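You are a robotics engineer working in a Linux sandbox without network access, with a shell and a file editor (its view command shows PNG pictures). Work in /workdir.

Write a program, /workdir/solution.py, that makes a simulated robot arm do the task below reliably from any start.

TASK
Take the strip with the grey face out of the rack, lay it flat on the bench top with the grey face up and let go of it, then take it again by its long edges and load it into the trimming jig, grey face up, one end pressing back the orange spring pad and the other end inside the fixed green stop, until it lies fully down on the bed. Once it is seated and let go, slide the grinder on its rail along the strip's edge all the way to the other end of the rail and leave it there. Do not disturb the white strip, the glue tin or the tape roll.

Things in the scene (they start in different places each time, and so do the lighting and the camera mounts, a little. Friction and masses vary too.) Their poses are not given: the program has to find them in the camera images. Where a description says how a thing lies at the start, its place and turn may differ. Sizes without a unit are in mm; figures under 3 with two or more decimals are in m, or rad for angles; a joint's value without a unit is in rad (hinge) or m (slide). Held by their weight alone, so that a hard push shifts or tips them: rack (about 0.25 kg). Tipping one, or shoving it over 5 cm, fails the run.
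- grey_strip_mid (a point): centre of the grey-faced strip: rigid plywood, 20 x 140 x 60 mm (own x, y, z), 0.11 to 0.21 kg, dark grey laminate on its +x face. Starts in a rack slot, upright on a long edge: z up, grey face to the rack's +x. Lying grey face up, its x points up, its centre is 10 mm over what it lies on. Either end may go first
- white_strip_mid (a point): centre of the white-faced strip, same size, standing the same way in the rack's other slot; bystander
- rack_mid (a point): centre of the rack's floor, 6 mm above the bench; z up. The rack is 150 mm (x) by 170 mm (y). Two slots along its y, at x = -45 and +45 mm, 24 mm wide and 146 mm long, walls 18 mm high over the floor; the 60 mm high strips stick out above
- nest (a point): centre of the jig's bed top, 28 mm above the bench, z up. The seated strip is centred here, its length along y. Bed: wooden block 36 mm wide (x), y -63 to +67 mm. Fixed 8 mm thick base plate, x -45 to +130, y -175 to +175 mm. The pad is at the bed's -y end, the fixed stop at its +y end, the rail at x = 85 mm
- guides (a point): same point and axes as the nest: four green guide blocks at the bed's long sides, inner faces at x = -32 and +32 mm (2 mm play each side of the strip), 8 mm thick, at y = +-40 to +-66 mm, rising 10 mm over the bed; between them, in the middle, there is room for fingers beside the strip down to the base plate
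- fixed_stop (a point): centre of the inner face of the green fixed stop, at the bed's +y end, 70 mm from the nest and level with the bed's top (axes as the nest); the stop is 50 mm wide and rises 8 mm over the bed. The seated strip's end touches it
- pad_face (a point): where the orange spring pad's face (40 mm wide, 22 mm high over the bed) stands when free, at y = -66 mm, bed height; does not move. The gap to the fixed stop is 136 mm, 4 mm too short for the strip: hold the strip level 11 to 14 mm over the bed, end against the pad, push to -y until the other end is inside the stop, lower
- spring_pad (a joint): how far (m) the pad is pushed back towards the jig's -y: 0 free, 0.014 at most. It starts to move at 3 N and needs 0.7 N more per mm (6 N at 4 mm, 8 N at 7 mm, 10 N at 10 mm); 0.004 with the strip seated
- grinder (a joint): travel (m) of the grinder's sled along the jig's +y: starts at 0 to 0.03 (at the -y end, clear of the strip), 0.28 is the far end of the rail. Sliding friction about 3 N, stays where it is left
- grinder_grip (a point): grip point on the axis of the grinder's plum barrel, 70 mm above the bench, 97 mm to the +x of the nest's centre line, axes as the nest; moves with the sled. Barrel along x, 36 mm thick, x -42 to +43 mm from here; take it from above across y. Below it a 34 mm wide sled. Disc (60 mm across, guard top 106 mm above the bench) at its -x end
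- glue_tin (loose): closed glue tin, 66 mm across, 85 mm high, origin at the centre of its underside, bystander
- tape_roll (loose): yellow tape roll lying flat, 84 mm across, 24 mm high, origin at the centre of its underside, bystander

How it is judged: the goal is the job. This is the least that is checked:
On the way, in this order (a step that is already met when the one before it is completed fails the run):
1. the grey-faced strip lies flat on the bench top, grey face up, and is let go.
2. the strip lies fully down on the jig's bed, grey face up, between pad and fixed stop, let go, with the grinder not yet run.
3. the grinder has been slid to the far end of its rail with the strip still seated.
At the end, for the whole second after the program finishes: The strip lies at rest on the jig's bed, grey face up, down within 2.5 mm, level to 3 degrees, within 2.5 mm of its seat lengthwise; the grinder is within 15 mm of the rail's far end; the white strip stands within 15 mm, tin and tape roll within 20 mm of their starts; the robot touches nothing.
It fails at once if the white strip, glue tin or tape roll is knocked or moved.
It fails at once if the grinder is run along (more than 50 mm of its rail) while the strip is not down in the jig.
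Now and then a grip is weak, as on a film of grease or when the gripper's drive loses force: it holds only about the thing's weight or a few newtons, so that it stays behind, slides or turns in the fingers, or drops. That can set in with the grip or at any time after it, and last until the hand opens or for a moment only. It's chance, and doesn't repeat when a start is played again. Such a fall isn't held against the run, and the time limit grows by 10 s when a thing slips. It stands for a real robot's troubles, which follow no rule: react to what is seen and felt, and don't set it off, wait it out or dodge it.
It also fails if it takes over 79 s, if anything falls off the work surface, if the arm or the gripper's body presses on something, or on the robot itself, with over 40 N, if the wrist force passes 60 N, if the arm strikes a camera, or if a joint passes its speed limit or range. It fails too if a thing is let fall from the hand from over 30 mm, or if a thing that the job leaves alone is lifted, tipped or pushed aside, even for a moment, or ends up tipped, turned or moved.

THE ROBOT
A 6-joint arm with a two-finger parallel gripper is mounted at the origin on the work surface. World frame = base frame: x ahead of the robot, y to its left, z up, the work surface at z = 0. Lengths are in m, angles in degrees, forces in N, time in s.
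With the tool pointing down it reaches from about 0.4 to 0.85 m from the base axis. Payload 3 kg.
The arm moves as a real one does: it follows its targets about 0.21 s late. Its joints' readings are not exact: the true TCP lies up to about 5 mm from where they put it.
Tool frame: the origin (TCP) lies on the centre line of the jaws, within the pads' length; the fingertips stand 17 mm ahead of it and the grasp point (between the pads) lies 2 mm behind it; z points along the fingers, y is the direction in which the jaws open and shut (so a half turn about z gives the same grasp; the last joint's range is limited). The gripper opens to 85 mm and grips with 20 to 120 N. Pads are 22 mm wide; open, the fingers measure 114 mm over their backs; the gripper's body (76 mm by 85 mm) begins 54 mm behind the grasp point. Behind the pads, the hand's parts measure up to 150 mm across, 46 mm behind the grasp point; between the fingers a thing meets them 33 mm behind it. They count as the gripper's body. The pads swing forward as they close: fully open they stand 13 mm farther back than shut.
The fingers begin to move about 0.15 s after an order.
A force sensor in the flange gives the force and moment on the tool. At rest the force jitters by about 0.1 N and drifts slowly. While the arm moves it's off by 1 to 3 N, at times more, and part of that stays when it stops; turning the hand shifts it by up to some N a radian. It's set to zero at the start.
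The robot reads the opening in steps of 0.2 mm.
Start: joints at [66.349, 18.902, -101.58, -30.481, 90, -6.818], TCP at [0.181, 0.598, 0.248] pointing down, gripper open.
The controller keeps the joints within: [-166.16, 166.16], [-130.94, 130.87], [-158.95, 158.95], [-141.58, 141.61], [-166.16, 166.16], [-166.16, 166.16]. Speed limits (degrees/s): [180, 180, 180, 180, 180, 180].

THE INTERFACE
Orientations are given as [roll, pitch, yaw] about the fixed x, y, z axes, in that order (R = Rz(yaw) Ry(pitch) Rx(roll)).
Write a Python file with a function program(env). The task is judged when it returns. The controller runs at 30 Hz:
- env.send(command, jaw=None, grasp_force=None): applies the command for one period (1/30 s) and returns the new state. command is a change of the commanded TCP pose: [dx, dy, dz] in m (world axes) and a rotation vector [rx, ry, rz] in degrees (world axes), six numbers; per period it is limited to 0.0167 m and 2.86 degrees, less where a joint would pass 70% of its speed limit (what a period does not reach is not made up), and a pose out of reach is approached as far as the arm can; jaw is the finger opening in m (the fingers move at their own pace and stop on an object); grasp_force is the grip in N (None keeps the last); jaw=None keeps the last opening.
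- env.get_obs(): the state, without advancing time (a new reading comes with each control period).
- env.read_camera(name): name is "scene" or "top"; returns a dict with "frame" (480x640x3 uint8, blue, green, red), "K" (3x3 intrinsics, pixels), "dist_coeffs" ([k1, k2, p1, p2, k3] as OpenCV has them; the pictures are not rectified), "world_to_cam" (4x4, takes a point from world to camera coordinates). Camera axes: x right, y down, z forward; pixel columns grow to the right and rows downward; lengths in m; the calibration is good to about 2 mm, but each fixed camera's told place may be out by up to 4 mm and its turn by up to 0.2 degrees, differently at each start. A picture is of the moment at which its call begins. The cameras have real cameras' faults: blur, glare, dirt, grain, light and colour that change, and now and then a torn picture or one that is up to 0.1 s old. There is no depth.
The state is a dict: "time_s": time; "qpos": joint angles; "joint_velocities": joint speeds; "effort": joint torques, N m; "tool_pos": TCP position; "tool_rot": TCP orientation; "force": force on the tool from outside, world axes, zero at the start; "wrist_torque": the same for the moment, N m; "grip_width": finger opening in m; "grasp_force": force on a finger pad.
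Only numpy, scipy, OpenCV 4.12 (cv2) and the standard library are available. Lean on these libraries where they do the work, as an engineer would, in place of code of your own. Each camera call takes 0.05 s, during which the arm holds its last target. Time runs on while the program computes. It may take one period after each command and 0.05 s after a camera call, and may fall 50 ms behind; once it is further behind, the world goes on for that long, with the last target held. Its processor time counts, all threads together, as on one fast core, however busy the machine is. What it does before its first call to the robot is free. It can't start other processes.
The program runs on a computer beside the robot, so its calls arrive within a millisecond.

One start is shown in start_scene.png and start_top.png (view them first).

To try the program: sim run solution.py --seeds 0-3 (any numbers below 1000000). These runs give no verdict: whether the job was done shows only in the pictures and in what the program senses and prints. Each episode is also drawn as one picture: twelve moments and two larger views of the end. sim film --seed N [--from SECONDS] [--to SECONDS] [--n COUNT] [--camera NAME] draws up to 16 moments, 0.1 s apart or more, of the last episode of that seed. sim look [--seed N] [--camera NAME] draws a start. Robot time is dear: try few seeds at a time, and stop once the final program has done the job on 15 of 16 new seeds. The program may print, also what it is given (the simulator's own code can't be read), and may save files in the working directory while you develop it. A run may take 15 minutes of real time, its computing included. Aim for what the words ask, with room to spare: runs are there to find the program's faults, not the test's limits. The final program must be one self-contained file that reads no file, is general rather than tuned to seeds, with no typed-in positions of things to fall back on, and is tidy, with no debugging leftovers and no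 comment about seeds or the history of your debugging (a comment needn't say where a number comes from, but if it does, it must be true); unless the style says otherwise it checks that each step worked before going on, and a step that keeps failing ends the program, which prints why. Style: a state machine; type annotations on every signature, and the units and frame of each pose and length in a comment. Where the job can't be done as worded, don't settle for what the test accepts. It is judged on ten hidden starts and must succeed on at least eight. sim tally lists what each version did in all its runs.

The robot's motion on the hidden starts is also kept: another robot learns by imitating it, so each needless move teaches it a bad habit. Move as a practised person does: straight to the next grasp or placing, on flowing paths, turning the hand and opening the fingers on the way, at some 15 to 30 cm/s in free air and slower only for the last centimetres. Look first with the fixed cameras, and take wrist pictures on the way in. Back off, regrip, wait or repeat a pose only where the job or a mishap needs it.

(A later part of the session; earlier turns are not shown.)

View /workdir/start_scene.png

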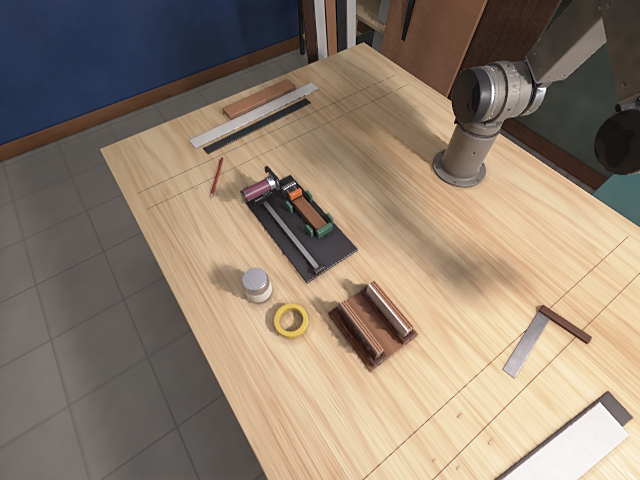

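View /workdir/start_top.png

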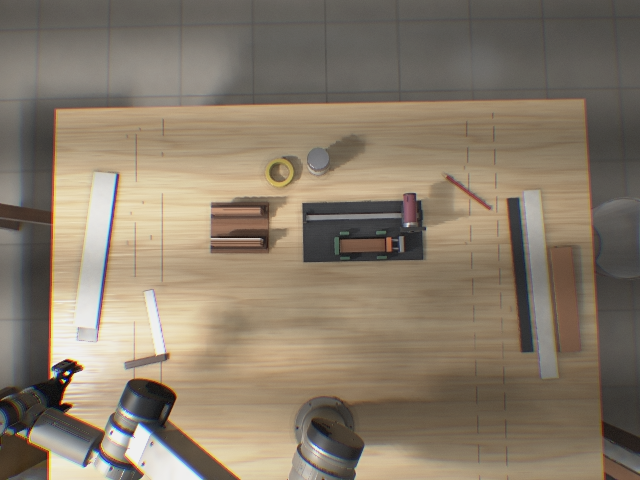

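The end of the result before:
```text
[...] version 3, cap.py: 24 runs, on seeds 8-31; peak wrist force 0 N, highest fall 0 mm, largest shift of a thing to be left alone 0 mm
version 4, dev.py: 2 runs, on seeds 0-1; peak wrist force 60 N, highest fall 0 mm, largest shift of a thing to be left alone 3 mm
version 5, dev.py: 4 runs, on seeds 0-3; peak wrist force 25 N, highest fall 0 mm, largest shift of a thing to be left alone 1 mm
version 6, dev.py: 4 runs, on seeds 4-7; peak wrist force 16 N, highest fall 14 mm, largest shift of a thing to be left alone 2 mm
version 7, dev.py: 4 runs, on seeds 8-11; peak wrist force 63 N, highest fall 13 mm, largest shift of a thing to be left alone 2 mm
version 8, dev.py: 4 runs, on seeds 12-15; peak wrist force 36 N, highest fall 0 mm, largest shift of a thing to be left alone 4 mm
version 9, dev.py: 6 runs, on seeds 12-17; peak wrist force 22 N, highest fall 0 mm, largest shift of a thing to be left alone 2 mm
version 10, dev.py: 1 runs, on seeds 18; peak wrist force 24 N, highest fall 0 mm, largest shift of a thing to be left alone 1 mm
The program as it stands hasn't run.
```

```bash
cd /workdir && cat -n solution.py | sed -n 276,397p
```

```bash
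cd /workdir && cat -n solution.py | sed -n 615,930p
```

```bash
cd /workdir && cat -n solution.py | sed -n '930,$p'; cat show.py
```

```text
   276	    feature = cv2.resize(feature.astype(np.float32), None, fx=0.5, fy=0.5, interpolation=cv2.INTER_AREA)
   277	    cell, rim = 2 * CELL, 20 * MM
   278	    half = int((np.hypot(*bounds[1, :2]) + rim) / cell) + 1
   279	    offsets = np.arange(-half, half + 1) * cell
   280	    points = np.stack(grid(offsets, offsets, 0), -1)
   281	    found = []
   282	    for yaw in np.arange(0, 180, 10) * DEG:
   283	        away = box_distance(bounds, apply(pose(yaw=-yaw), points)).reshape(len(offsets), -1)
   284	        inside = np.clip(0.5 - away / cell, 0, 1)
   285	        around = np.clip(0.5 - (away - rim) / cell, 0, 1) - inside
   286	        kernel = (inside / inside.sum() - around / around.sum()).astype(np.float32)
   287	        _, step, _, (column, row) = cv2.minMaxLoc(fftconvolve(feature, kernel, mode="same"))
   288	        found.append((step, pose(*(AREA[0] + cell * np.array([row, column]) + CELL / 2), yaw=yaw)))
   289	    return max(found, key=lambda candidate: candidate[0])[1]
   290	
   291	
   292	def find_disc(view: View, height: float, radius: float, colour: Array, free: Array) -> Pose:
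   293	    """World pose of the round thing of this size (m) that stands out most in the `free` part of the plan."""
   294	    feature = np.where(free, np.log(view.plan(height) + 0.05) @ colour, 0).astype(np.float32)
   295	    size = round(1.6 * radius / CELL) | 1
   296	    inside, around = cv2.blur(feature, (size, size)), np.pad(cv2.blur(feature, (5, 5)), 30, mode="edge")
   297	    rims = []
   298	    for angle in np.arange(0, 180, 30) * DEG:  # the brightest pair of opposite rims rules out long things
   299	        step = np.round((radius + 20 * MM) / CELL * np.array([np.cos(angle), np.sin(angle)])).astype(int)
   300	        rims.append((np.roll(around, step, (0, 1)) + np.roll(around, -step, (0, 1)))[30:-30, 30:-30] / 2)
   301	    column, row = cv2.minMaxLoc(inside - np.max(rims, 0))[3]
   302	    return pose(*(AREA[0] + CELL * np.array([row, column])))
   303	
   304	
   305	def locate(view: View, parts: Sequence[Part], guesses: Sequence[Pose], reach: float, name: str) -> Pose:
   306	    """World pose of a thing that stands within `reach` (m) of one of the world poses `guesses`."""
   307	    guess, _ = max((search_outline(view, parts, guess, reach, 8 * DEG) for guess in guesses),
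   308	                   key=lambda candidate: candidate[1])
   309	    found, contrast = fit_outline(view, parts, guess)
   310	    if contrast < 0.12:
   311	        raise Abort(f"the {name} cannot be made out in the pictures")
   312	    return found
   313	
   314	
   315	def find_grinder(view: View, jig: Pose) -> float:
   316	    """Place (m, jig y) of the grinder's barrel, with the jig at its world pose in this view."""
   317	    places, grip = np.arange(-170, 171) * MM, jig @ GRINDER_GRIP
   318	    return float(places[np.argmax(Outline(view, [BARREL_PART], grip).contrast(grip @ pose(y=places), 1.5))])
   319	
   320	
   321	def fit_laminate(view: View, guess: Pose, reach: float) -> tuple[Array, float]:
   322	    """Shift (m, flat frame) of the grey face from the world pose `guess`, within `reach` (m), and its contrast.
   323	
   324	    Every shift is tried, because the jig's own edges lie close to the strip's.
   325	    """
   326	    outline = Outline(view, [LAMINATE_PART], guess, 3 * MM)
   327	    offsets = np.arange(-reach, reach, 1.2 * MM)
   328	    poses = guess @ pose(*grid(offsets, offsets))
   329	    seen, contrast = climb(lambda shifted: outline.contrast(shifted, 0.9),
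   330	                           poses[np.argmax(outline.contrast(poses, 0.9))], np.array([1, 1, 0, 0, 0, 0]) * MM / 2, 3)
   331	    return (inverse(guess) @ seen)[:3, 3], contrast
   332	
   333	
   334	@dataclass
   335	class Obstacle:
   336	    frame: Pose  # world
   337	    bounds: Array  # m, in `frame`
   338	    bystander: bool = False
   339	
   340	    @property
   341	    def top(self) -> float:
   342	        """Height (m) over the bench."""
   343	        return float(self.bounds[1, 2])
   344	
   345	    def distance(self, points: Array) -> Array:
   346	        """Signed horizontal distance (m) to world points (... x 3, m)."""
   347	        return box_distance(self.bounds, (points - self.frame[:3, 3]) @ self.frame[:3, :3])
   348	
   349	
   350	class Bench:
   351	    """Where everything stands at the start, from the top and the scene camera's first pictures."""
   352	
   353	    def __init__(self, top: View, scene: View) -> None:
   354	        self.views = (top, scene)
   355	        shade = np.log(top.plan(15 * MM) + 0.05)
   356	        axes = [start + CELL * np.arange(count) for start, count in zip(AREA[0], PLAN_SHAPE)]
   357	        cells = np.stack(grid(*axes, 0), -1).reshape(*PLAN_SHAPE, 3)  # m, world
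   358	        self.jigs = self.find_jig(shade)  # world, as each camera has it
   359	        self.jig = mean_pose(self.jigs)  # world
   360	        self.grinder = find_grinder(top, self.jigs[0])  # m, jig y
   361	        free = Obstacle(self.jig, JIG_BASE).distance(cells) > 20 * MM
   362	        self.racks, slot = self.find_rack(shade * free[..., None])  # world, as each camera has it
   363	        self.rack = mean_pose(self.racks)  # world
   364	        self.strip = self.rack @ pose(x=slot, z=36 * MM)  # the grey-faced strip, world
   365	        free &= Obstacle(self.rack, RACK_FLOOR).distance(cells) > 25 * MM
   366	        tin = find_disc(top, 85 * MM, 30 * MM, -WARM, free)
   367	        tape = find_disc(top, 24 * MM, 42 * MM, GREEN - BLUE, free)
   368	        self.obstacles = [
   369	            Obstacle(self.rack @ pose(x=-slot), box((-10, 10), (-70, 70), (0, 66)), True),  # white strip
   370	            Obstacle(tin, box((-33, 33), (-33, 33), (0, 85)), True),
   371	            Obstacle(tape, box((-42, 42), (-42, 42), (0, 24)), True),
   372	            Obstacle(self.rack, box((-75, 75), (-85, 85), (0, 24))),
   373	            Obstacle(self.jig, box((-45, 130), (-175, 175), (0, 38))),
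   374	            Obstacle(self.jig, box((-25, 25), (-120, -66), (0, 50))),  # spring pad
   375	            Obstacle(self.jig @ pose(y=self.grinder), box((30, 140), (-38, 38), (0, 106))),
   376	        ]
   377	
   378	    def find_jig(self, shade: Array) -> list[Pose]:
   379	        """The jig's world pose in each view. `shade` is the log of the top view's plan."""
   380	        middle = JIG_BASE.mean(0)
   381	        rough = find_rectangle(np.clip(-shade @ RED, 0, 0.8), JIG_BASE - middle)
   382	        guesses = [rough @ pose(yaw=turn) @ pose(x=-middle[0]) for turn in (0, np.pi)]
   383	        first = locate(self.views[0], JIG_PARTS, guesses, 18 * MM, "jig")
   384	        return [first, locate(self.views[1], JIG_PARTS, [first], 12 * MM, "jig")]
   385	
   386	    def find_rack(self, shade: Array) -> tuple[list[Pose], float]:
   387	        """The rack's world pose in each view, and the grey-faced strip's slot (m, rack x)."""
   388	        rough = find_rectangle(np.clip(shade @ (RED - 2 * GREEN), 0, 0.6), RACK_FLOOR)
   389	        parts = [FLOOR_PART, *[(box((-9, 9), (-70, 70), (66, 66)) + (slot, 0, 0), RED) for slot in SLOTS]]
   390	        first = locate(self.views[0], parts, [rough, rough @ pose(yaw=np.pi / 2)], 42 * MM, "rack")
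   391	        racks = [first, moved(first, (self.jigs[1] - self.jigs[0])[:3, 3])]
   392	
   393	        def line(slot: float, side: int) -> float:
   394	            """The white laminate shows as a bright line along its strip's top edge, even in shadow."""
   395	            edges = [box((side * x,) * 2, (-60, 60), (66, 66)) + (slot, 0, 0) for x in (6, 8, 10)]
   396	            return sum(max(np.median(view.patch(rack, edge) @ BLUE) for edge in edges)
   397	                       for view, rack in zip(self.views, racks))
```

```text
   615	class Arm:
   616	    """The robot, commanded in absolute world poses."""
   617	
   618	    def __init__(self, env: Any) -> None:
   619	        self.env = env
   620	        self.wrenches: list[Array] = []  # force (N) and moment (N m) on the tool, world axes, per period
   621	        self.read(env.get_obs())
   622	        self.target = self.tcp  # commanded TCP, world
   623	
   624	    def read(self, state: dict) -> None:
   625	        self.tcp = pose(*state["tool_pos"], *np.radians(state["tool_rot"]))  # measured TCP, world
   626	        self.opening = float(state["grip_width"])  # m
   627	        self.squeeze = float(state["grasp_force"])  # N
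   628	        self.wrenches.append(np.r_[state["force"], state["wrist_torque"]])
   629	
   630	    def wrench(self, periods: int) -> Array:
   631	        """Mean force (N) and moment (N m) over the last periods, world axes."""
   632	        return np.mean(self.wrenches[-periods:], 0)
   633	
   634	    def jolt(self) -> Array:
   635	        """The latest force (N, world) less that of a moment before, which is free of the sensor's drift."""
   636	        return (self.wrenches[-1] - np.mean(self.wrenches[-8:][:4], 0))[:3]
   637	
   638	    def look(self, camera: str, count: int = 1) -> View:
   639	        return View([self.env.read_camera(camera) for _ in range(count)], hand_spheres(self.tcp, self.opening))
   640	
   641	    def step(self, target: Pose, jaw: float | None = None, grip: float | None = None) -> None:
   642	        """One period towards a world TCP pose, with a finger opening (m) and grip (N)."""
   643	        turn = Rotation.from_matrix(target[:3, :3] @ self.target[:3, :3].T).as_rotvec(degrees=True)
   644	        self.read(self.env.send(np.r_[target[:3, 3] - self.target[:3, 3], turn], jaw=jaw, grasp_force=grip))
   645	        self.target = target
   646	
   647	    def wait(self, seconds: float, jaw: float | None = None, grip: float | None = None) -> None:
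   648	        """Keep the target while the fingers go to an opening (m) with a grip (N)."""
   649	        for _ in range(round(seconds / PERIOD)):
   650	            self.step(self.target, jaw, grip)
   651	
   652	    def settle(self, tolerance: float) -> None:
   653	        """Let the arm catch up with its target to within `tolerance` (m)."""
   654	        for _ in range(20):
   655	            if distance_between(self.tcp, self.target) < tolerance:
   656	                return
   657	            self.step(self.target)
   658	
   659	    def stop(self) -> None:
   660	        """Call back the target, which runs ahead of the arm, to where the arm is."""
   661	        goal = moved(self.target, (self.tcp - self.target)[:3, 3])
   662	        count = 1 + int(distance_between(goal, self.target) / (9 * MM))
   663	        for target in blend(self.target, goal, np.arange(1, count + 1) / count):
   664	            self.step(target)
   665	
   666	    def ease_off(self, direction: Array) -> None:
   667	        """On contact along a world direction, call the target back to just short of the arm."""
   668	        lead = (self.target - self.tcp)[:3, 3] @ direction
   669	        self.step(moved(self.target, -(lead + 0.6 * MM) * direction))
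   670	
   671	    def move(self, *vias: Via, until: Callable[[], bool] = lambda: False) -> bool:
   672	        """Follow a flowing path. Break off and return True if `until` holds or the hand strikes something."""
   673	        for tick, (target, jaw) in enumerate(zip(*timed_path(self.target, vias))):
   674	            self.step(target, jaw)
   675	            struck = tick > 16 and np.linalg.norm(self.jolt()) > 14  # at first, an earlier contact unloads
   676	            if struck or until():
   677	                self.stop()
   678	                return True
   679	        return False
   680	
   681	    def feel(self, direction: Array, distance: float, force: float, speed: float = CREEP) -> bool:
   682	        """Creep (m/s) up to `distance` (m) along a world direction; stop and return True at `force` (N)."""
   683	        start = self.target
   684	        for travel in np.arange(speed * PERIOD, distance + 0.25 * speed, speed * PERIOD):
   685	            self.step(moved(start, min(travel, distance) * direction))
   686	            if -self.jolt() @ direction > force:
   687	                self.ease_off(direction)
   688	                return True
   689	        return False
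   690	
   691	    def handiest(self, *tcps: Pose) -> Pose:
   692	        """No turn or a half turn about the tool's z: whichever suits running through these world poses."""
   693	        def cost(turn: Pose) -> float:
   694	            last = joints(np.stack([self.target, *(tcp @ turn for tcp in tcps)]))[:, 5]
   695	            awkward = np.abs(last[1:]).max() > JOINT_RANGE[5] - 5 * DEG or abs(last[1] - last[0]) > np.pi
   696	            return turn_between(self.target, tcps[0] @ turn) + 10 * awkward
   697	
   698	        return min(pose(), HALF_TURN, key=cost)
   699	
   700	
   701	# ------------------------------------------------------------------------------------ planning
   702	
   703	PINCH = pose(z=8 * MM + tip_reach(THICKNESS)) @ DOWN  # TCP in the strip frame: tips 22 mm down its faces
   704	SPAN = pose(z=-4 * MM + tip_reach(WIDTH)) @ DOWN  # TCP in the flat frame: tips 6 mm over its underside
   705	SLANT = pose(y=40 * MM, z=2 * MM, roll=-45 * DEG) @ pose(z=tip_reach(WIDTH)) @ DOWN  # TCP in the flat frame
   706	# The strip set down on a long edge, leaning well past the 18 degrees at which it tips, in the flat
   707	# frame in which it will come to lie.
   708	LEANING = pose(x=30 * MM, z=-10 * MM, pitch=-30 * DEG) @ pose(x=10 * MM, z=30 * MM)
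   709	ON_END = pose(z=60 * MM, roll=np.pi / 2)  # the strip stood on its -y end, in the flat frame it lay in
   710	UNDER_STRIP = footprint((-30, 30), (-70, 70))  # flat frame
   711	UNDER_FINGERS = footprint((-62, 62), (-15, 15))  # flat frame
   712	SHARES = np.linspace(0, 1, 11)  # the points along a carry at which its clearance is worked out
   713	
   714	
   715	def passes(obstacles: Sequence[Obstacle], start: Pose, end: Pose) -> Array:
   716	    """Whether a strip carried from `start` to `end` (world) is over each obstacle at each share."""
   717	    points = apply(blend(level(start), level(end), SHARES), UNDER_STRIP)
   718	    return np.array([o.distance(points).min(1) < (20 if o.bystander else 8) * MM for o in obstacles])
   719	
   720	
   721	def carry(obstacles: Sequence[Obstacle], start: Pose, end: Pose, hold: Pose,
   722	          undersides: tuple[float, float]) -> list[Via]:
   723	    """A low arc that takes the strip from `start` to above `end` (world), the TCP at `hold` in its frame.
   724	
   725	    `undersides` are the heights (m) of the strip's lowest edge at `start` and at `end`.
   726	    """
   727	    tops = np.array([o.top for o in obstacles])
   728	    need = maximum_filter1d((passes(obstacles, start, end) * tops[:, None]).max(0), 3) + 16 * MM
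   729	    need[1:-2] = np.maximum(need[1:-2], 32 * MM)
   730	    need[0] = max(need[0] + 8 * MM, undersides[0] + 20 * MM)  # allows for the rounding of the corner
   731	    apart = np.abs(SHARES[:, None] - SHARES) * distance_between(level(start), level(end))
   732	    need = (need - 0.7 * apart).max(1)
   733	    need = np.minimum(np.maximum.accumulate(need), np.maximum.accumulate(need[::-1])[::-1])
   734	    lifts = need - np.interp(SHARES, (0, 1), undersides)
   735	    return [Via(raised(tcp, lift), FAST if 0.15 < share < 0.95 else NEAR)
   736	            for tcp, lift, share in zip(blend(start @ hold, end @ hold, SHARES), lifts, SHARES)]
   737	
   738	
   739	def choose_place(bench: Bench, strip: Pose, tcp: Pose, tcps: Sequence[Pose], under_hand: Array) -> Pose:
   740	    """World flat frame on free bench for a strip now at `strip`, held with the TCP at `tcp` (world).
   741	
   742	    The TCP poses `tcps` (flat frame) are in easy reach there and nothing tall stands at the points
   743	    `under_hand` (m, flat frame). The scene camera sees the place from the side, and the way there
   744	    and on to the jig is short and, if it can be, clear of the bystanders.
   745	    """
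   746	    comfort = np.array([150, 110, 152, 128, 140, 150]) * DEG
   747	    eye, seat = bench.views[1].eye, bench.jig @ SEAT
   748	    x, y = grid(np.arange(0.30, 0.78, 0.02), np.arange(-0.36, 0.37, 0.02))
   749	    spots = pose(x, y, THICKNESS / 2)
   750	    usable = ((np.min([o.distance(spots[:, :3, 3]) for o in bench.obstacles], 0) > 45 * MM)
   751	              & (np.hypot(x - eye[0], y - eye[1]) > 0.2) & (np.hypot(x, y) < 0.75)
   752	              & (np.abs(joints(spots @ SPAN)) < comfort)[:, :5].all(1))
   753	    flats = (spots[usable, None] @ pose(yaw=np.arange(0, 360, 10) * DEG)).reshape(-1, 4, 4)
   754	    for each in tcps:
   755	        flats = flats[(np.abs(joints(flats @ each)) < comfort).all(1)]
   756	    centres = flats[:, :3, 3]
   757	    cost = (np.linalg.norm(centres - strip[:3, 3], axis=1) + np.linalg.norm(centres - seat[:3, 3], axis=1)
   758	            + 0.10 * np.abs(joints(flats @ tcps[0]) - joints(tcp)).max(1)
   759	            + 0.08 * np.arccos(np.minimum(np.abs(flats[:, :3, 1] @ seat[:3, 1]), 1)))  # m, turns counted in
   760	    cheapest = np.argsort(cost)[:3000]
   761	    flats, cost = flats[cheapest], cost[cheapest]
   762	    low, high = apply(flats, np.vstack([UNDER_STRIP, UNDER_FINGERS])), apply(flats, under_hand)
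   763	    room = np.min([o.distance(low).min(1) for o in bench.obstacles] + [0.45 - np.abs(low[..., 1]).max(1)]
   764	                  + [o.distance(high).min(1) for o in bench.obstacles if o.top > 25 * MM], 0)
   765	    cost = np.where(room > 18 * MM, cost + 5 * np.maximum(0, 35 * MM - room), np.inf)
   766	    bystanders = [o for o in bench.obstacles if o.bystander]
   767	    best, least = None, np.inf
   768	    for index in np.argsort(cost)[:200]:
   769	        if cost[index] >= least:
   770	            break
   771	        flat = flats[index]
   772	        total = cost[index] + 0.12 * sum(passes(bystanders, *way).any() for way in ((strip, flat), (flat, seat)))
   773	        if total < least and reachable(blend(tcp, flat @ tcps[0], SHARES)):
   774	            best, least = flat, total
   775	    if best is None:
   776	        raise Abort("there is no free place on the bench for the strip")
   777	    return best
   778	
   779	
   780	# ------------------------------------------------------------------------------------ the job
   781	
   782	PINCH_FORCE, SPAN_FORCE = 25.0, 70.0  # N
   783	MOST_MISHAPS = 4
   784	
   785	
   786	class State(Enum):
   787	    PICK = auto()  # pinch the standing strip
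   788	    LAY = auto()  # carry it out and lay it down grey face up
   789	    TAKE = auto()  # take the lying strip by its long edges
   790	    LOAD = auto()  # carry it to the jig and seat it
   791	    GRIND = auto()  # slide the grinder along
   792	    DONE = auto()
   793	    # Only after a mishap:
   794	    FIND = auto()  # let go, stand back and see where the strip is
   795	    SET_DOWN = auto()  # put the strip flat on free bench
   796	    TURN_OVER = auto()  # turn it from grey face down to grey face up
   797	    PRESS = auto()  # press it home in the jig
   798	
   799	
   800	class Job:
   801	    """The state machine. Each state's method does its step, checks it and returns the next state."""
   802	
   803	    def __init__(self, env: Any) -> None:
   804	        self.arm = Arm(env)
   805	        self.bench = Bench(self.arm.look("top", 3), self.arm.look("scene", 3))
   806	        self.strip = self.bench.strip  # world: where the strip stands (strip frame) or lies (flat frame)
   807	        self.hold = PINCH  # the TCP in that frame
   808	        self.width, self.force = THICKNESS, PINCH_FORCE  # m between the fingers, and the grip in N
   809	        self.place = pose()  # world flat frame in which the strip is to be put on the bench
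   810	        self.jig = self.bench.jig  # world; corrected to the arm's own readings while loading
   811	        self.grinder = self.bench.grinder  # m, jig y
   812	        self.grey_up = True
   813	        self.on_bench = False  # the strip lay flat on the bench when last seen
   814	        self.laid = False  # it has lain there grey face up, let go
   815	        self.pressed = False  # it has been pressed since it was last loaded
   816	        self.mishaps = 0
   817	
   818	    def run(self) -> None:
   819	        steps = {State.PICK: self.pick, State.LAY: self.lay, State.TAKE: self.take, State.LOAD: self.load,
   820	                 State.GRIND: self.grind, State.FIND: self.find, State.SET_DOWN: self.set_down,
   821	                 State.TURN_OVER: self.turn_over, State.PRESS: self.press}
   822	        state = State.PICK
   823	        while state is not State.DONE:
   824	            try:
   825	                state = steps[state]()
   826	            except Mishap as mishap:
   827	                print(f"{state.name}: {mishap}.")
   828	                state = State.FIND
   829	                self.mishaps += 1
   830	                if self.mishaps > MOST_MISHAPS:
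   831	                    self.let_go()
   832	                    raise Abort("too many mishaps") from mishap
   833	
   834	    # -------------------------------------------------------------------- taking and holding
   835	
   836	    def go(self, *vias: Via) -> None:
   837	        """Move with the hand empty."""
   838	        if self.arm.move(*vias):
   839	            raise Mishap("the hand struck something")
   840	
   841	    def reach_for(self, grasp: Pose, jaw: float) -> None:
   842	        """Bring the fingers, opened to `jaw` (m), round the strip at the world TCP pose `grasp`."""
   843	        arm, back = self.arm, -grasp[:3, 2]
   844	        last = Via(grasp, SLOW / 2 if self.mishaps else SLOW, jaw)
   845	        if distance_between(level(arm.target), level(grasp)) < 25 * MM and distance_between(arm.target, grasp) < 0.05:
   846	            self.go(last)
   847	        else:
   848	            self.go(Via(moved(grasp, 65 * MM * back), FAST, jaw), Via(moved(grasp, 22 * MM * back), NEAR), last)
   849	        arm.settle(2 * MM)
   850	
   851	    def centre_on_strip(self, width: float) -> None:
   852	        """Nearly close on the strip, `width` (m) across, and give way to a finger that touches it.
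   853	
   854	        An off-centre grip would drag along whatever the strip stands in.
   855	        """
   856	        arm, free = self.arm, self.arm.wrench(3)
   857	        across, along = self.strip[:3, 0], self.strip[:3, 1]
   858	        for gap in np.maximum(np.arange(22, -5, -2), 6) * MM:
   859	            arm.step(arm.target, width + gap, PINCH_FORCE)
   860	            push = -(arm.wrench(2) - free)[3:] @ along / SENSOR  # N along `across`
   861	            if abs(push) > 0.2 and arm.opening < width + 18 * MM:
   862	                self.strip = moved(self.strip, np.sign(push) * (arm.opening - width) / 2 * across)
   863	                arm.step(self.strip @ self.hold, arm.opening)
   864	                arm.wait(0.2)
   865	                return
   866	
   867	    def close(self, width: float, force: float) -> None:
   868	        """Grip the strip where it is `width` (m) across, with `force` (N)."""
   869	        arm, there = self.arm, 0
   870	        self.width, self.force = width, force
   871	        for _ in range(30):
   872	            arm.step(arm.target, width - 8 * MM, force)
   873	            there += arm.opening < width + 1 * MM
   874	            if arm.squeeze > 0.7 * force or there > 4:
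   875	                break
   876	        if abs(arm.opening - width) > 4 * MM:
   877	            raise Mishap("the fingers did not close on the strip")
   878	
   879	    def holding(self) -> bool:
   880	        return abs(self.arm.opening - self.width) < 4 * MM
   881	
   882	    def held(self) -> Pose:
   883	        """World pose of the strip in hand, by the arm's readings."""
   884	        return self.arm.tcp @ inverse(self.hold)
   885	
   886	    def move_holding(self, *vias: Via) -> None:
   887	        """Move with the strip in hand; a grip that weakens before the strip is off its place is not trusted."""
   888	        arm, start = self.arm, self.arm.tcp
   889	
   890	        def failing() -> bool:
   891	            return not self.holding() or (arm.squeeze < 0.5 * self.force and distance_between(arm.tcp, start) < 6 * MM)
   892	
   893	        if arm.move(*vias, until=failing):
   894	            raise Mishap("the grip is weak or the strip struck something" if self.holding()
   895	                         else "the strip slipped out of the fingers")
   896	
   897	    def touch_down(self, tcp: Pose, *vias: Via) -> None:
   898	        """Carry the strip by `vias` and set it on the bench, expected with the TCP at the world pose `tcp`."""
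   899	        margin = (10 if self.mishaps else 5) * MM
   900	        self.move_holding(*vias, Via(raised(tcp, margin), SLOW))
   901	        self.arm.settle(2.5 * MM)
   902	        self.arm.feel(-UP, margin + 4 * MM, 4.0)
   903	
   904	    def let_go(self) -> None:
   905	        """Open the hand, after lowering the strip onto whatever is under it if it is still held."""
   906	        arm = self.arm
   907	        if self.holding():
   908	            over_bed = distance_between(level(self.held()), self.jig) < 40 * MM
   909	            half = (WIDTH if self.width == THICKNESS else THICKNESS) / 2
   910	            arm.settle(3 * MM)
   911	            arm.feel(-UP, self.held()[2, 3] - half - BED_TOP * over_bed, 4.0, 0.02)
   912	        arm.wait(0.3, min(self.width + 24 * MM, OPEN))
   913	
   914	    # -------------------------------------------------------------------- out of the rack
   915	
   916	    def pick(self) -> State:
   917	        self.hold = PINCH @ self.arm.handiest(self.strip @ PINCH)
   918	        grasp = self.strip @ self.hold
   919	        self.place = choose_place(self.bench, self.strip, grasp, [LEANING @ self.hold],
   920	                                  footprint((-120, 80), (-42, 42)))
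   921	        self.reach_for(grasp, 44 * MM)
   922	        self.centre_on_strip(THICKNESS)
   923	        self.close(THICKNESS, PINCH_FORCE)
   924	        return State.LAY
   925	
   926	    def lay(self) -> State:
   927	        leaning = self.place @ LEANING
   928	        undersides = (self.strip[2, 3] - WIDTH / 2, 0.0)
   929	        self.touch_down(leaning @ self.hold, *carry(self.bench.obstacles, self.strip, leaning, self.hold, undersides))
   930	        self.lower_on_finger()
```

```text
   930	        self.lower_on_finger()
   931	        clear = moved(self.arm.target, -7 * MM * self.place[:3, 0] + 4 * MM * UP)
   932	        return self.check_laid(Via(clear, SLOW))
   933	
   934	    def lower_on_finger(self) -> None:
   935	        """Open the leaning hand and draw the lower finger away, so that the strip rides down on its pad."""
   936	        arm, start = self.arm, self.arm.target
   937	        axes = (self.place @ LEANING)[:3, :3]
   938	        for tick in range(1, 28):
   939	            jaw = THICKNESS + (OPEN - THICKNESS) * tick / 27
   940	            swing = tip_reach(THICKNESS) - tip_reach(min(jaw + 5 * MM, OPEN))  # the pads swing back as they open
   941	            target = moved(start, axes @ (-21 * MM * min(tick / 20, 1), 0, -swing))
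   942	            if tick > 12 and arm.jolt()[2] > 6.0:  # the fingertip has met the bench
   943	                lift = max(0.0, arm.tcp[2, 3] + 1 * MM - target[2, 3])
   944	                start, target = raised(start, lift), raised(target, lift)
   945	            arm.step(target, jaw)
   946	
   947	    def check_laid(self, *vias: Via) -> State:
   948	        """Rise by `vias` to above the strip just let go, and see that it lies grey face up in its place."""
   949	        arm = self.arm
   950	        hover = raised(self.place @ SPAN, 28 * MM)
   951	        self.go(*vias, Via(hover @ arm.handiest(hover), NEAR, OPEN))
   952	        offset, parts = self.bench.offset(1, self.place), [LAMINATE_PART]
   953	        for count in (1, 3):
   954	            view = arm.look("scene", count)
   955	            guess, _ = search_outline(view, parts, moved(self.place, offset), 15 * MM, 6 * DEG)
   956	            seen, contrast = fit_outline(view, parts, guess)
   957	            if contrast > 0.22:
   958	                seen = moved(seen, -offset)
   959	                agrees = distance_between(seen, self.place) < 8 * MM
   960	                self.strip = mean_pose([seen, self.place]) if agrees else seen
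   961	                self.grey_up = self.on_bench = self.laid = True
   962	                return State.TAKE
   963	        raise Mishap("the strip is not lying grey face up where it was laid")
   964	
   965	    # -------------------------------------------------------------------- into the jig
   966	
   967	    def take(self) -> State:
   968	        self.hold = SPAN @ self.arm.handiest(self.strip @ SPAN)
   969	        self.reach_for(self.strip @ self.hold, OPEN)
   970	        if not self.on_bench:
   971	            self.centre_on_strip(WIDTH)
   972	        self.close(WIDTH, SPAN_FORCE)
   973	        self.hold[2, 3] = (inverse(self.strip) @ self.arm.tcp)[2, 3]
   974	        well_held = self.on_bench or (self.mishaps < 2 and self.strip[2, 2] > np.cos(12 * DEG))
   975	        return State.LOAD if self.laid and self.grey_up and well_held else State.SET_DOWN
   976	
   977	    def load(self) -> State:
   978	        arm = self.arm
   979	        self.jig, self.pressed = self.bench.jig, False
   980	        ready = self.jig @ SEAT @ pose(y=15 * MM, z=15 * MM)  # over the guides and stop, short of the pad
   981	        ready = ready @ arm.handiest(ready @ self.hold)
   982	        undersides = (self.strip[2, 3] - THICKNESS / 2, ready[2, 3] - THICKNESS / 2)
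   983	        self.move_holding(*carry(self.bench.obstacles, self.strip, ready, self.hold, undersides),
   984	                          Via(ready @ self.hold, 0.05))
   985	        arm.settle(2 * MM)
   986	        self.align()
   987	        free = arm.wrench(4)
   988	        self.push_pad(free)
   989	        height = self.lower_onto_bed(free)
   990	        arm.wait(0.3, 74 * MM)
   991	        return State.GRIND if self.on_bench and abs(height) < 2.5 * MM else State.PRESS
   992	
   993	    def in_jig(self) -> Array:
   994	        """Where (m, jig frame) the centre of the held strip is."""
   995	        return (inverse(self.jig) @ self.held())[:3, 3]
   996	
   997	    def align(self) -> None:
   998	        """Measure the held strip against the jig in one camera, which cancels the camera's and arm's errors."""
   999	        before = self.in_jig()
  1000	        view = self.arm.look("scene", 3)
  1001	        self.arm.read(self.arm.env.get_obs())
  1002	        guess = self.bench.jigs[1] @ pose(*(before + self.in_jig()) / 2)
  1003	        error, contrast = fit_laminate(view, guess, 13 * MM)
  1004	        if contrast > 0.12:  # else the guides are found by touch
  1005	            self.jig = self.jig @ pose(*-error)
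  1006	
  1007	    def steer(self, along: float, down: float) -> None:
  1008	        """One period's move at speeds (m/s) along the jig's -y and down, keeping to its centre line."""
  1009	        arm = self.arm
  1010	        aim = (inverse(self.jig) @ arm.target @ inverse(self.hold))[0, 3]
  1011	        across = -0.25 * (aim + np.clip(self.in_jig()[0], -1 * MM, 1 * MM))
  1012	        arm.step(moved(arm.target, self.jig[:3, :3] @ (across, -along * PERIOD, -down * PERIOD)))
  1013	
  1014	    def pad_force(self, free: Array) -> float:
  1015	        """The pad's push (N) on the strip, from the moment above the wrench `free`: it is the quieter signal."""
  1016	        return float((self.arm.wrench(2) - free)[3:] @ self.jig[:3, 0] / (SENSOR + 8 * MM))
  1017	
  1018	    def push_pad(self, free: Array) -> None:
  1019	        """Push the pad back some 7 mm, judged by its force above the wrench `free` (N, N m; world)."""
  1020	        for _ in range(100):
  1021	            push, (_, y, z) = self.pad_force(free), self.in_jig()
  1022	            if push > 6.3:
  1023	                if y > 7 * MM:
  1024	                    raise Mishap("the strip ran into something short of the pad")
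  1025	                return
  1026	            if y < -18 * MM or not self.holding():
  1027	                break
  1028	            self.steer(0.035 if y > 10 * MM else min(0.025, 0.003 * (8.6 - push)), 0.003 * (z > SEAT[2, 3] + 13 * MM))
  1029	        raise Mishap("the strip slid in the fingers instead of pressing the pad back")
  1030	
  1031	    def lower_onto_bed(self, free: Array) -> float:
  1032	        """Lower the strip, stepping aside if it lands on a guide. Returns its height (m) over its seat."""
  1033	        arm = self.arm
  1034	        for _ in range(4):
  1035	            while arm.jolt()[2] < 6.0:
  1036	                if self.in_jig()[2] < SEAT[2, 3] - 5 * MM or not self.holding():
  1037	                    raise Mishap("the strip was not felt to reach the bed")
  1038	                if (arm.wrench(4) - free)[:3] @ self.jig[:3, 1] < 3.5:
  1039	                    raise Mishap("the pad pushed the strip back through the fingers")
  1040	                self.steer(0.0, 0.011)
  1041	            height = self.in_jig()[2] - SEAT[2, 3]
  1042	            arm.ease_off(-UP)
  1043	            if height < 5.5 * MM:
  1044	                return height
  1045	            arm.wait(0.07)
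  1046	            hardest = max(arm.wrenches[-4:], key=lambda wrench: wrench[2])
  1047	            force, moment = (hardest - free).reshape(2, 3) @ self.jig[:3, :3]
  1048	            side = -(moment[1] + (SENSOR + 17 * MM) * force[0]) / force[2]  # m, jig x of the contact
  1049	            if abs(side) < 10 * MM:
  1050	                raise Mishap("the strip landed on its end")
  1051	            self.jig = self.jig @ pose(x=self.in_jig()[0] - np.sign(side) * 2.5 * MM)
  1052	            arm.step(raised(arm.target, 3 * MM))
  1053	            for _ in range(30):
  1054	                self.steer(0.0, 0.0)
  1055	                x, _, z = self.in_jig() - SEAT[:3, 3]
  1056	                if abs(x) < 0.6 * MM and z > height + 1 * MM:
  1057	                    break
  1058	        raise Mishap("the strip does not go in between the guides")
  1059	
  1060	    def seen_seated(self) -> bool:
  1061	        """Whether the scene camera shows the grey face in its seat."""
  1062	        for count in (1, 3):
  1063	            error, contrast = fit_laminate(self.arm.look("scene", count), self.bench.jigs[1] @ SEAT, 10 * MM)
  1064	            if contrast > 0.08 and np.abs(error).max() < 4.5 * MM:
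  1065	                return True
  1066	        return False
  1067	
  1068	    # -------------------------------------------------------------------- the grinder
  1069	
  1070	    def grind(self) -> State:
  1071	        """Slide the grinder with 1 mm of play at each finger: a tight grip would fight the rail."""
  1072	        arm, jig = self.arm, mean_pose([self.jig, self.bench.jig])
  1073	        for attempt in range(3):
  1074	            grip, end = (jig @ pose(y=y) @ GRINDER_GRIP @ pose(yaw=np.pi / 2) @ DOWN
  1075	                         for y in (self.grinder, max(self.grinder, RAIL_END - 8 * MM)))
  1076	            turn = arm.handiest(grip, end)
  1077	            grip, end = grip @ turn, end @ turn
  1078	            rise = raised(arm.target, max(0.0, 0.125 - arm.target[2, 3]))
  1079	            self.go(Via(rise, 0.2), Via(raised(grip, 55 * MM), FAST, 60 * MM))
  1080	            if attempt == 0 and not self.pressed and not self.seen_seated():
  1081	                raise Mishap("the strip is not seen in its seat")
  1082	            at_end = False
  1083	            if not arm.move(Via(raised(grip, 15 * MM), NEAR), Via(grip, SLOW)):
  1084	                arm.wait(0.3, 38 * MM, 20.0)
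  1085	                arm.move(Via(end, 0.2))
  1086	                arm.settle(3 * MM)
  1087	                at_end = (arm.feel(jig[:3, 1], 20 * MM, 5.0) and arm.opening < 41 * MM
  1088	                          and (inverse(jig) @ arm.tcp)[1, 3] > RAIL_END - 10 * MM)
  1089	            arm.wait(0.2, 60 * MM)
  1090	            arm.move(Via(raised(arm.target, 60 * MM), 0.2))
  1091	            arm.settle(10 * MM)
  1092	            if at_end:
  1093	                return State.DONE
  1094	            print("GRIND: the grinder was not felt to reach the end of its rail.")
  1095	            self.grinder = find_grinder(arm.look("scene", 3), self.bench.jigs[1])
  1096	        raise Abort("the grinder does not go to the end of its rail")
  1097	
  1098	    # -------------------------------------------------------------------- after a mishap
  1099	
  1100	    def find(self) -> State:
  1101	        arm = self.arm
  1102	        if self.holding() and distance_between(self.held(), self.strip) < 12 * MM and self.mishaps < 3:
  1103	            arm.move(Via(raised(self.strip @ self.hold, 1 * MM), 0.03))  # the strip has hardly left its place
  1104	            arm.wait(0.3, self.width + 24 * MM)
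  1105	            if self.width == THICKNESS or self.on_bench:
  1106	                return State.PICK if self.width == THICKNESS else State.TAKE
  1107	        self.let_go()
  1108	        near = self.held()
  1109	        aside = level(arm.target @ inverse(DOWN))
  1110	        bearing = min(np.arctan2(aside[1, 3], aside[0, 3]) + 38 * DEG, 80 * DEG)
  1111	        aside[:3, 3] = 0.46 * np.cos(bearing), 0.46 * np.sin(bearing), 0.18
  1112	        aside = aside @ DOWN
  1113	        arm.move(Via(raised(arm.target, max(0.0, 0.13 - arm.target[2, 3])), 0.2), Via(aside @ arm.handiest(aside)))
  1114	        arm.settle(20 * MM)
  1115	        views = [arm.look("top", 3), arm.look("scene", 3)]
  1116	        if not self.laid and still_in_slot(views, self.bench):
  1117	            return self.resume(self.bench.strip)
  1118	        strip, score = find_strip(views, self.bench, near)
  1119	        if score < 0.15:
  1120	            raise Abort("the strip is nowhere to be seen")
  1121	        return self.resume(strip)
  1122	
  1123	    def resume(self, strip: Pose) -> State:
  1124	        """The state with which to go on from a strip found at the world pose `strip` (strip frame)."""
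  1125	        obstacles = self.bench.obstacles
  1126	        if abs(strip[2, 1]) > np.sin(35 * DEG):
  1127	            raise Abort("the strip stands too steeply to be taken")
  1128	        standing = abs(strip[2, 2]) > abs(strip[2, 0])
  1129	        if standing:
  1130	            self.strip = raised(level(strip if strip[2, 2] > 0 else strip @ pose(roll=np.pi)), strip[2, 3])
  1131	            if distance_between(self.strip, self.bench.strip) < 30 * MM:  # in or on its slot, facing as before
  1132	                self.strip[:3, :3] = self.bench.strip[:3, :3]
  1133	        else:
  1134	            self.grey_up = strip[2, 0] > 0
  1135	            self.strip = strip @ pose(pitch=np.pi / 2 if self.grey_up else -np.pi / 2)
  1136	        half = (WIDTH if standing else THICKNESS) / 2
  1137	        under = apply(level(self.strip), UNDER_STRIP * (1 / 3 if standing else 1, 1, 1))
  1138	        self.on_bench = (min(o.distance(under).min() for o in obstacles) > -3 * MM
  1139	                         and self.strip[2, 3] < half + 12 * MM and self.strip[2, 2] > np.cos(12 * DEG))
  1140	        if self.on_bench:
  1141	            self.strip = raised(level(self.strip), half)
  1142	        fingers = apply(level(self.strip), UNDER_FINGERS * (0.6 if standing else 1, 1, 1))
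  1143	        if any(o.bystander and o.distance(fingers).min() < 0 and o.top > self.strip[2, 3] - 5 * MM for o in obstacles):
  1144	            raise Abort("the strip lies too close to a bystander to be taken")
  1145	        if standing:
  1146	            return State.PICK
  1147	        self.laid |= bool(self.on_bench and self.grey_up)
  1148	        seated = distance_between(self.strip, self.bench.jig @ SEAT) < 6 * MM and self.strip[2, 2] > np.cos(6 * DEG)
  1149	        return State.PRESS if seated and self.laid and self.grey_up and not self.pressed else State.TAKE
  1150	
  1151	    def set_down(self) -> State:
  1152	        arm, tcps, under_hand = self.arm, [self.hold], footprint((-80, 80), (-42, 42))
  1153	        if not self.grey_up:
  1154	            tcps, under_hand = tcps + list(self.turning_poses()), footprint((-75, 75), (-170, 170))
  1155	        self.place = choose_place(self.bench, self.strip, arm.target, tcps, under_hand)
  1156	        undersides = (self.strip[2, 3] - THICKNESS / 2, 0.0)
  1157	        self.touch_down(self.place @ self.hold,
  1158	                        *carry(self.bench.obstacles, self.strip, self.place, self.hold, undersides))
  1159	        arm.wait(0.3, OPEN)
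  1160	        return self.check_laid() if self.grey_up else State.TURN_OVER
  1161	
  1162	    def turning_poses(self) -> tuple[Pose, Pose, Pose, Pose]:
  1163	        """TCP poses (flat frame) that turn the strip end over end: lying, on end, swivelled, lying again."""
  1164	        hold = SLANT if self.hold[0, 1] > 0 else SLANT @ HALF_TURN
  1165	        swivelled = pose(pitch=np.pi) @ hold @ HALF_TURN
  1166	        return hold, ON_END @ hold, ON_END @ swivelled, pose(roll=np.pi) @ swivelled
  1167	
  1168	    def turn_over(self) -> State:
  1169	        """Stand the strip on its end, swivel the open hand, and lay it down the other way up."""
  1170	        arm, place = self.arm, self.place
  1171	        hold, _, swivelled, _ = self.turning_poses()
  1172	        self.go(Via(raised(arm.target, 10 * MM), SLOW), Via(raised(place @ hold, 10 * MM), NEAR), Via(place @ hold, SLOW))
  1173	        self.quarter_turn(hold, 0.0)
  1174	        self.go(Via(place @ swivelled, NEAR))
  1175	        self.quarter_turn(inverse(ON_END) @ swivelled, np.pi / 2)
  1176	        return self.check_laid(Via(raised(arm.target, 15 * MM), SLOW))
  1177	
  1178	    def quarter_turn(self, hold: Pose, start: float) -> None:
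  1179	        """Grip with the TCP at `hold` (flat frame), turn the strip on from the angle `start` (rad), let go."""
  1180	        self.hold = hold
  1181	        self.arm.settle(1.5 * MM)
  1182	        self.close(WIDTH, SPAN_FORCE)
  1183	        angles = start + np.linspace(0, np.pi / 2, 7)
  1184	        heights = 70 * MM * np.sin(angles) + THICKNESS / 2 * (np.abs(np.cos(angles)) - 1)
  1185	        tcps = self.place @ pose(z=heights, roll=angles) @ hold
  1186	        self.touch_down(tcps[-1], *(Via(raised(tcp, 18 * MM), NEAR) for tcp in tcps))
  1187	        self.arm.wait(0.4, OPEN)
  1188	
  1189	    def press(self) -> State:
  1190	        """Press each end of the strip down with the shut fingertips, and feel that it lies level on the bed."""
  1191	        arm, heights = self.arm, []
  1192	        self.pressed = True
  1193	        top = BED_TOP + THICKNESS + tip_reach(0.0)  # m, TCP height with the tips on the seated strip
  1194	        for y in (-42 * MM, 48 * MM):
  1195	            over = self.bench.jig @ pose(y=y, z=top + 12 * MM) @ DOWN
  1196	            over = over @ arm.handiest(over)
  1197	            rise = raised(arm.target, max(0.0, top + 15 * MM - arm.target[2, 3]))
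  1198	            self.go(Via(rise, NEAR), Via(raised(over, 8 * MM), FAST, 10 * MM), Via(over, SLOW))
  1199	            arm.settle(2 * MM)
  1200	            if not arm.feel(-UP, 19 * MM, 8.0):
  1201	                raise Mishap("the strip is not in the jig")
  1202	            heights.append(arm.tcp[2, 3] - top)
  1203	        if max(heights) > 6 * MM or abs(heights[1] - heights[0]) > 2.5 * MM:
  1204	            raise Mishap("the strip is not down on the bed")
  1205	        return State.GRIND
  1206	
  1207	
  1208	def program(env: Any) -> None:
  1209	    cv2.setNumThreads(1)
  1210	    try:
  1211	        Job(env).run()
  1212	        print("Done: the strip is seated and the grinder is at the far end of its rail.")
  1213	    except Abort as reason:
  1214	        print(f"Stopped: {reason}.")
import sys,pickle,numpy as np,cv2
from viz import proj
np.set_printoptions(precision=1,suppress=True,linewidth=220,floatmode='fixed')
def table(n,a,b,k=1):
    log,pics,marks=pickle.load(open(f'data/run{n}.pkl','rb'))
    cmd=np.cumsum([l[0][:3] for l in log],0)+log[0][2]['tool_pos'];M={m[1]:m[0] for m in marks}
    for i,(c,j,o) in enumerate(log):
        if a<=o['time_s']<=b and (i%k==0 or i in M): print('%.2f'%o['time_s'],o['tool_pos']*1e3,(cmd[i]-o['tool_pos'])*1e3,o['force'],o['wrist_torque']*100,'%.1f %.0f'%(o['grip_width']*1e3,o['grasp_force']),M.get(i,''))
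def sheet(ns,out='pics/a.png',S=3,h=60,cols=5):
    ims=[]
    for n in ns:
        log,pics,marks=pickle.load(open(f'data/run{n}.pkl','rb'))
        for name,i,o,r in pics[6:]:
            u=proj(r,o['tool_pos']*[1,1,0]+[0,0,.03])[0].astype(int);f=np.pad(r['frame'],((h,h),(h,h),(0,0)))
            im=cv2.resize(f[u[1]:u[1]+2*h,u[0]:u[0]+2*h],None,fx=S,fy=S,interpolation=cv2.INTER_CUBIC)
            cv2.putText(im,'%s %s %.1f'%(n,name,o['time_s']),(3,14),0,.5,(0,255,255));ims.append(im)
    ims+=[ims[0]*0]*(-len(ims)%cols)
    cv2.imwrite(out,np.vstack([np.hstack(ims[i:i+cols]) for i in range(0,len(ims),cols)]))
if __name__=='__main__':
    if sys.argv[1]=='s': sheet(sys.argv[2:])
    else: table(sys.argv[1],float(sys.argv[2]),float(sys.argv[3]),int(sys.argv[4]))
```

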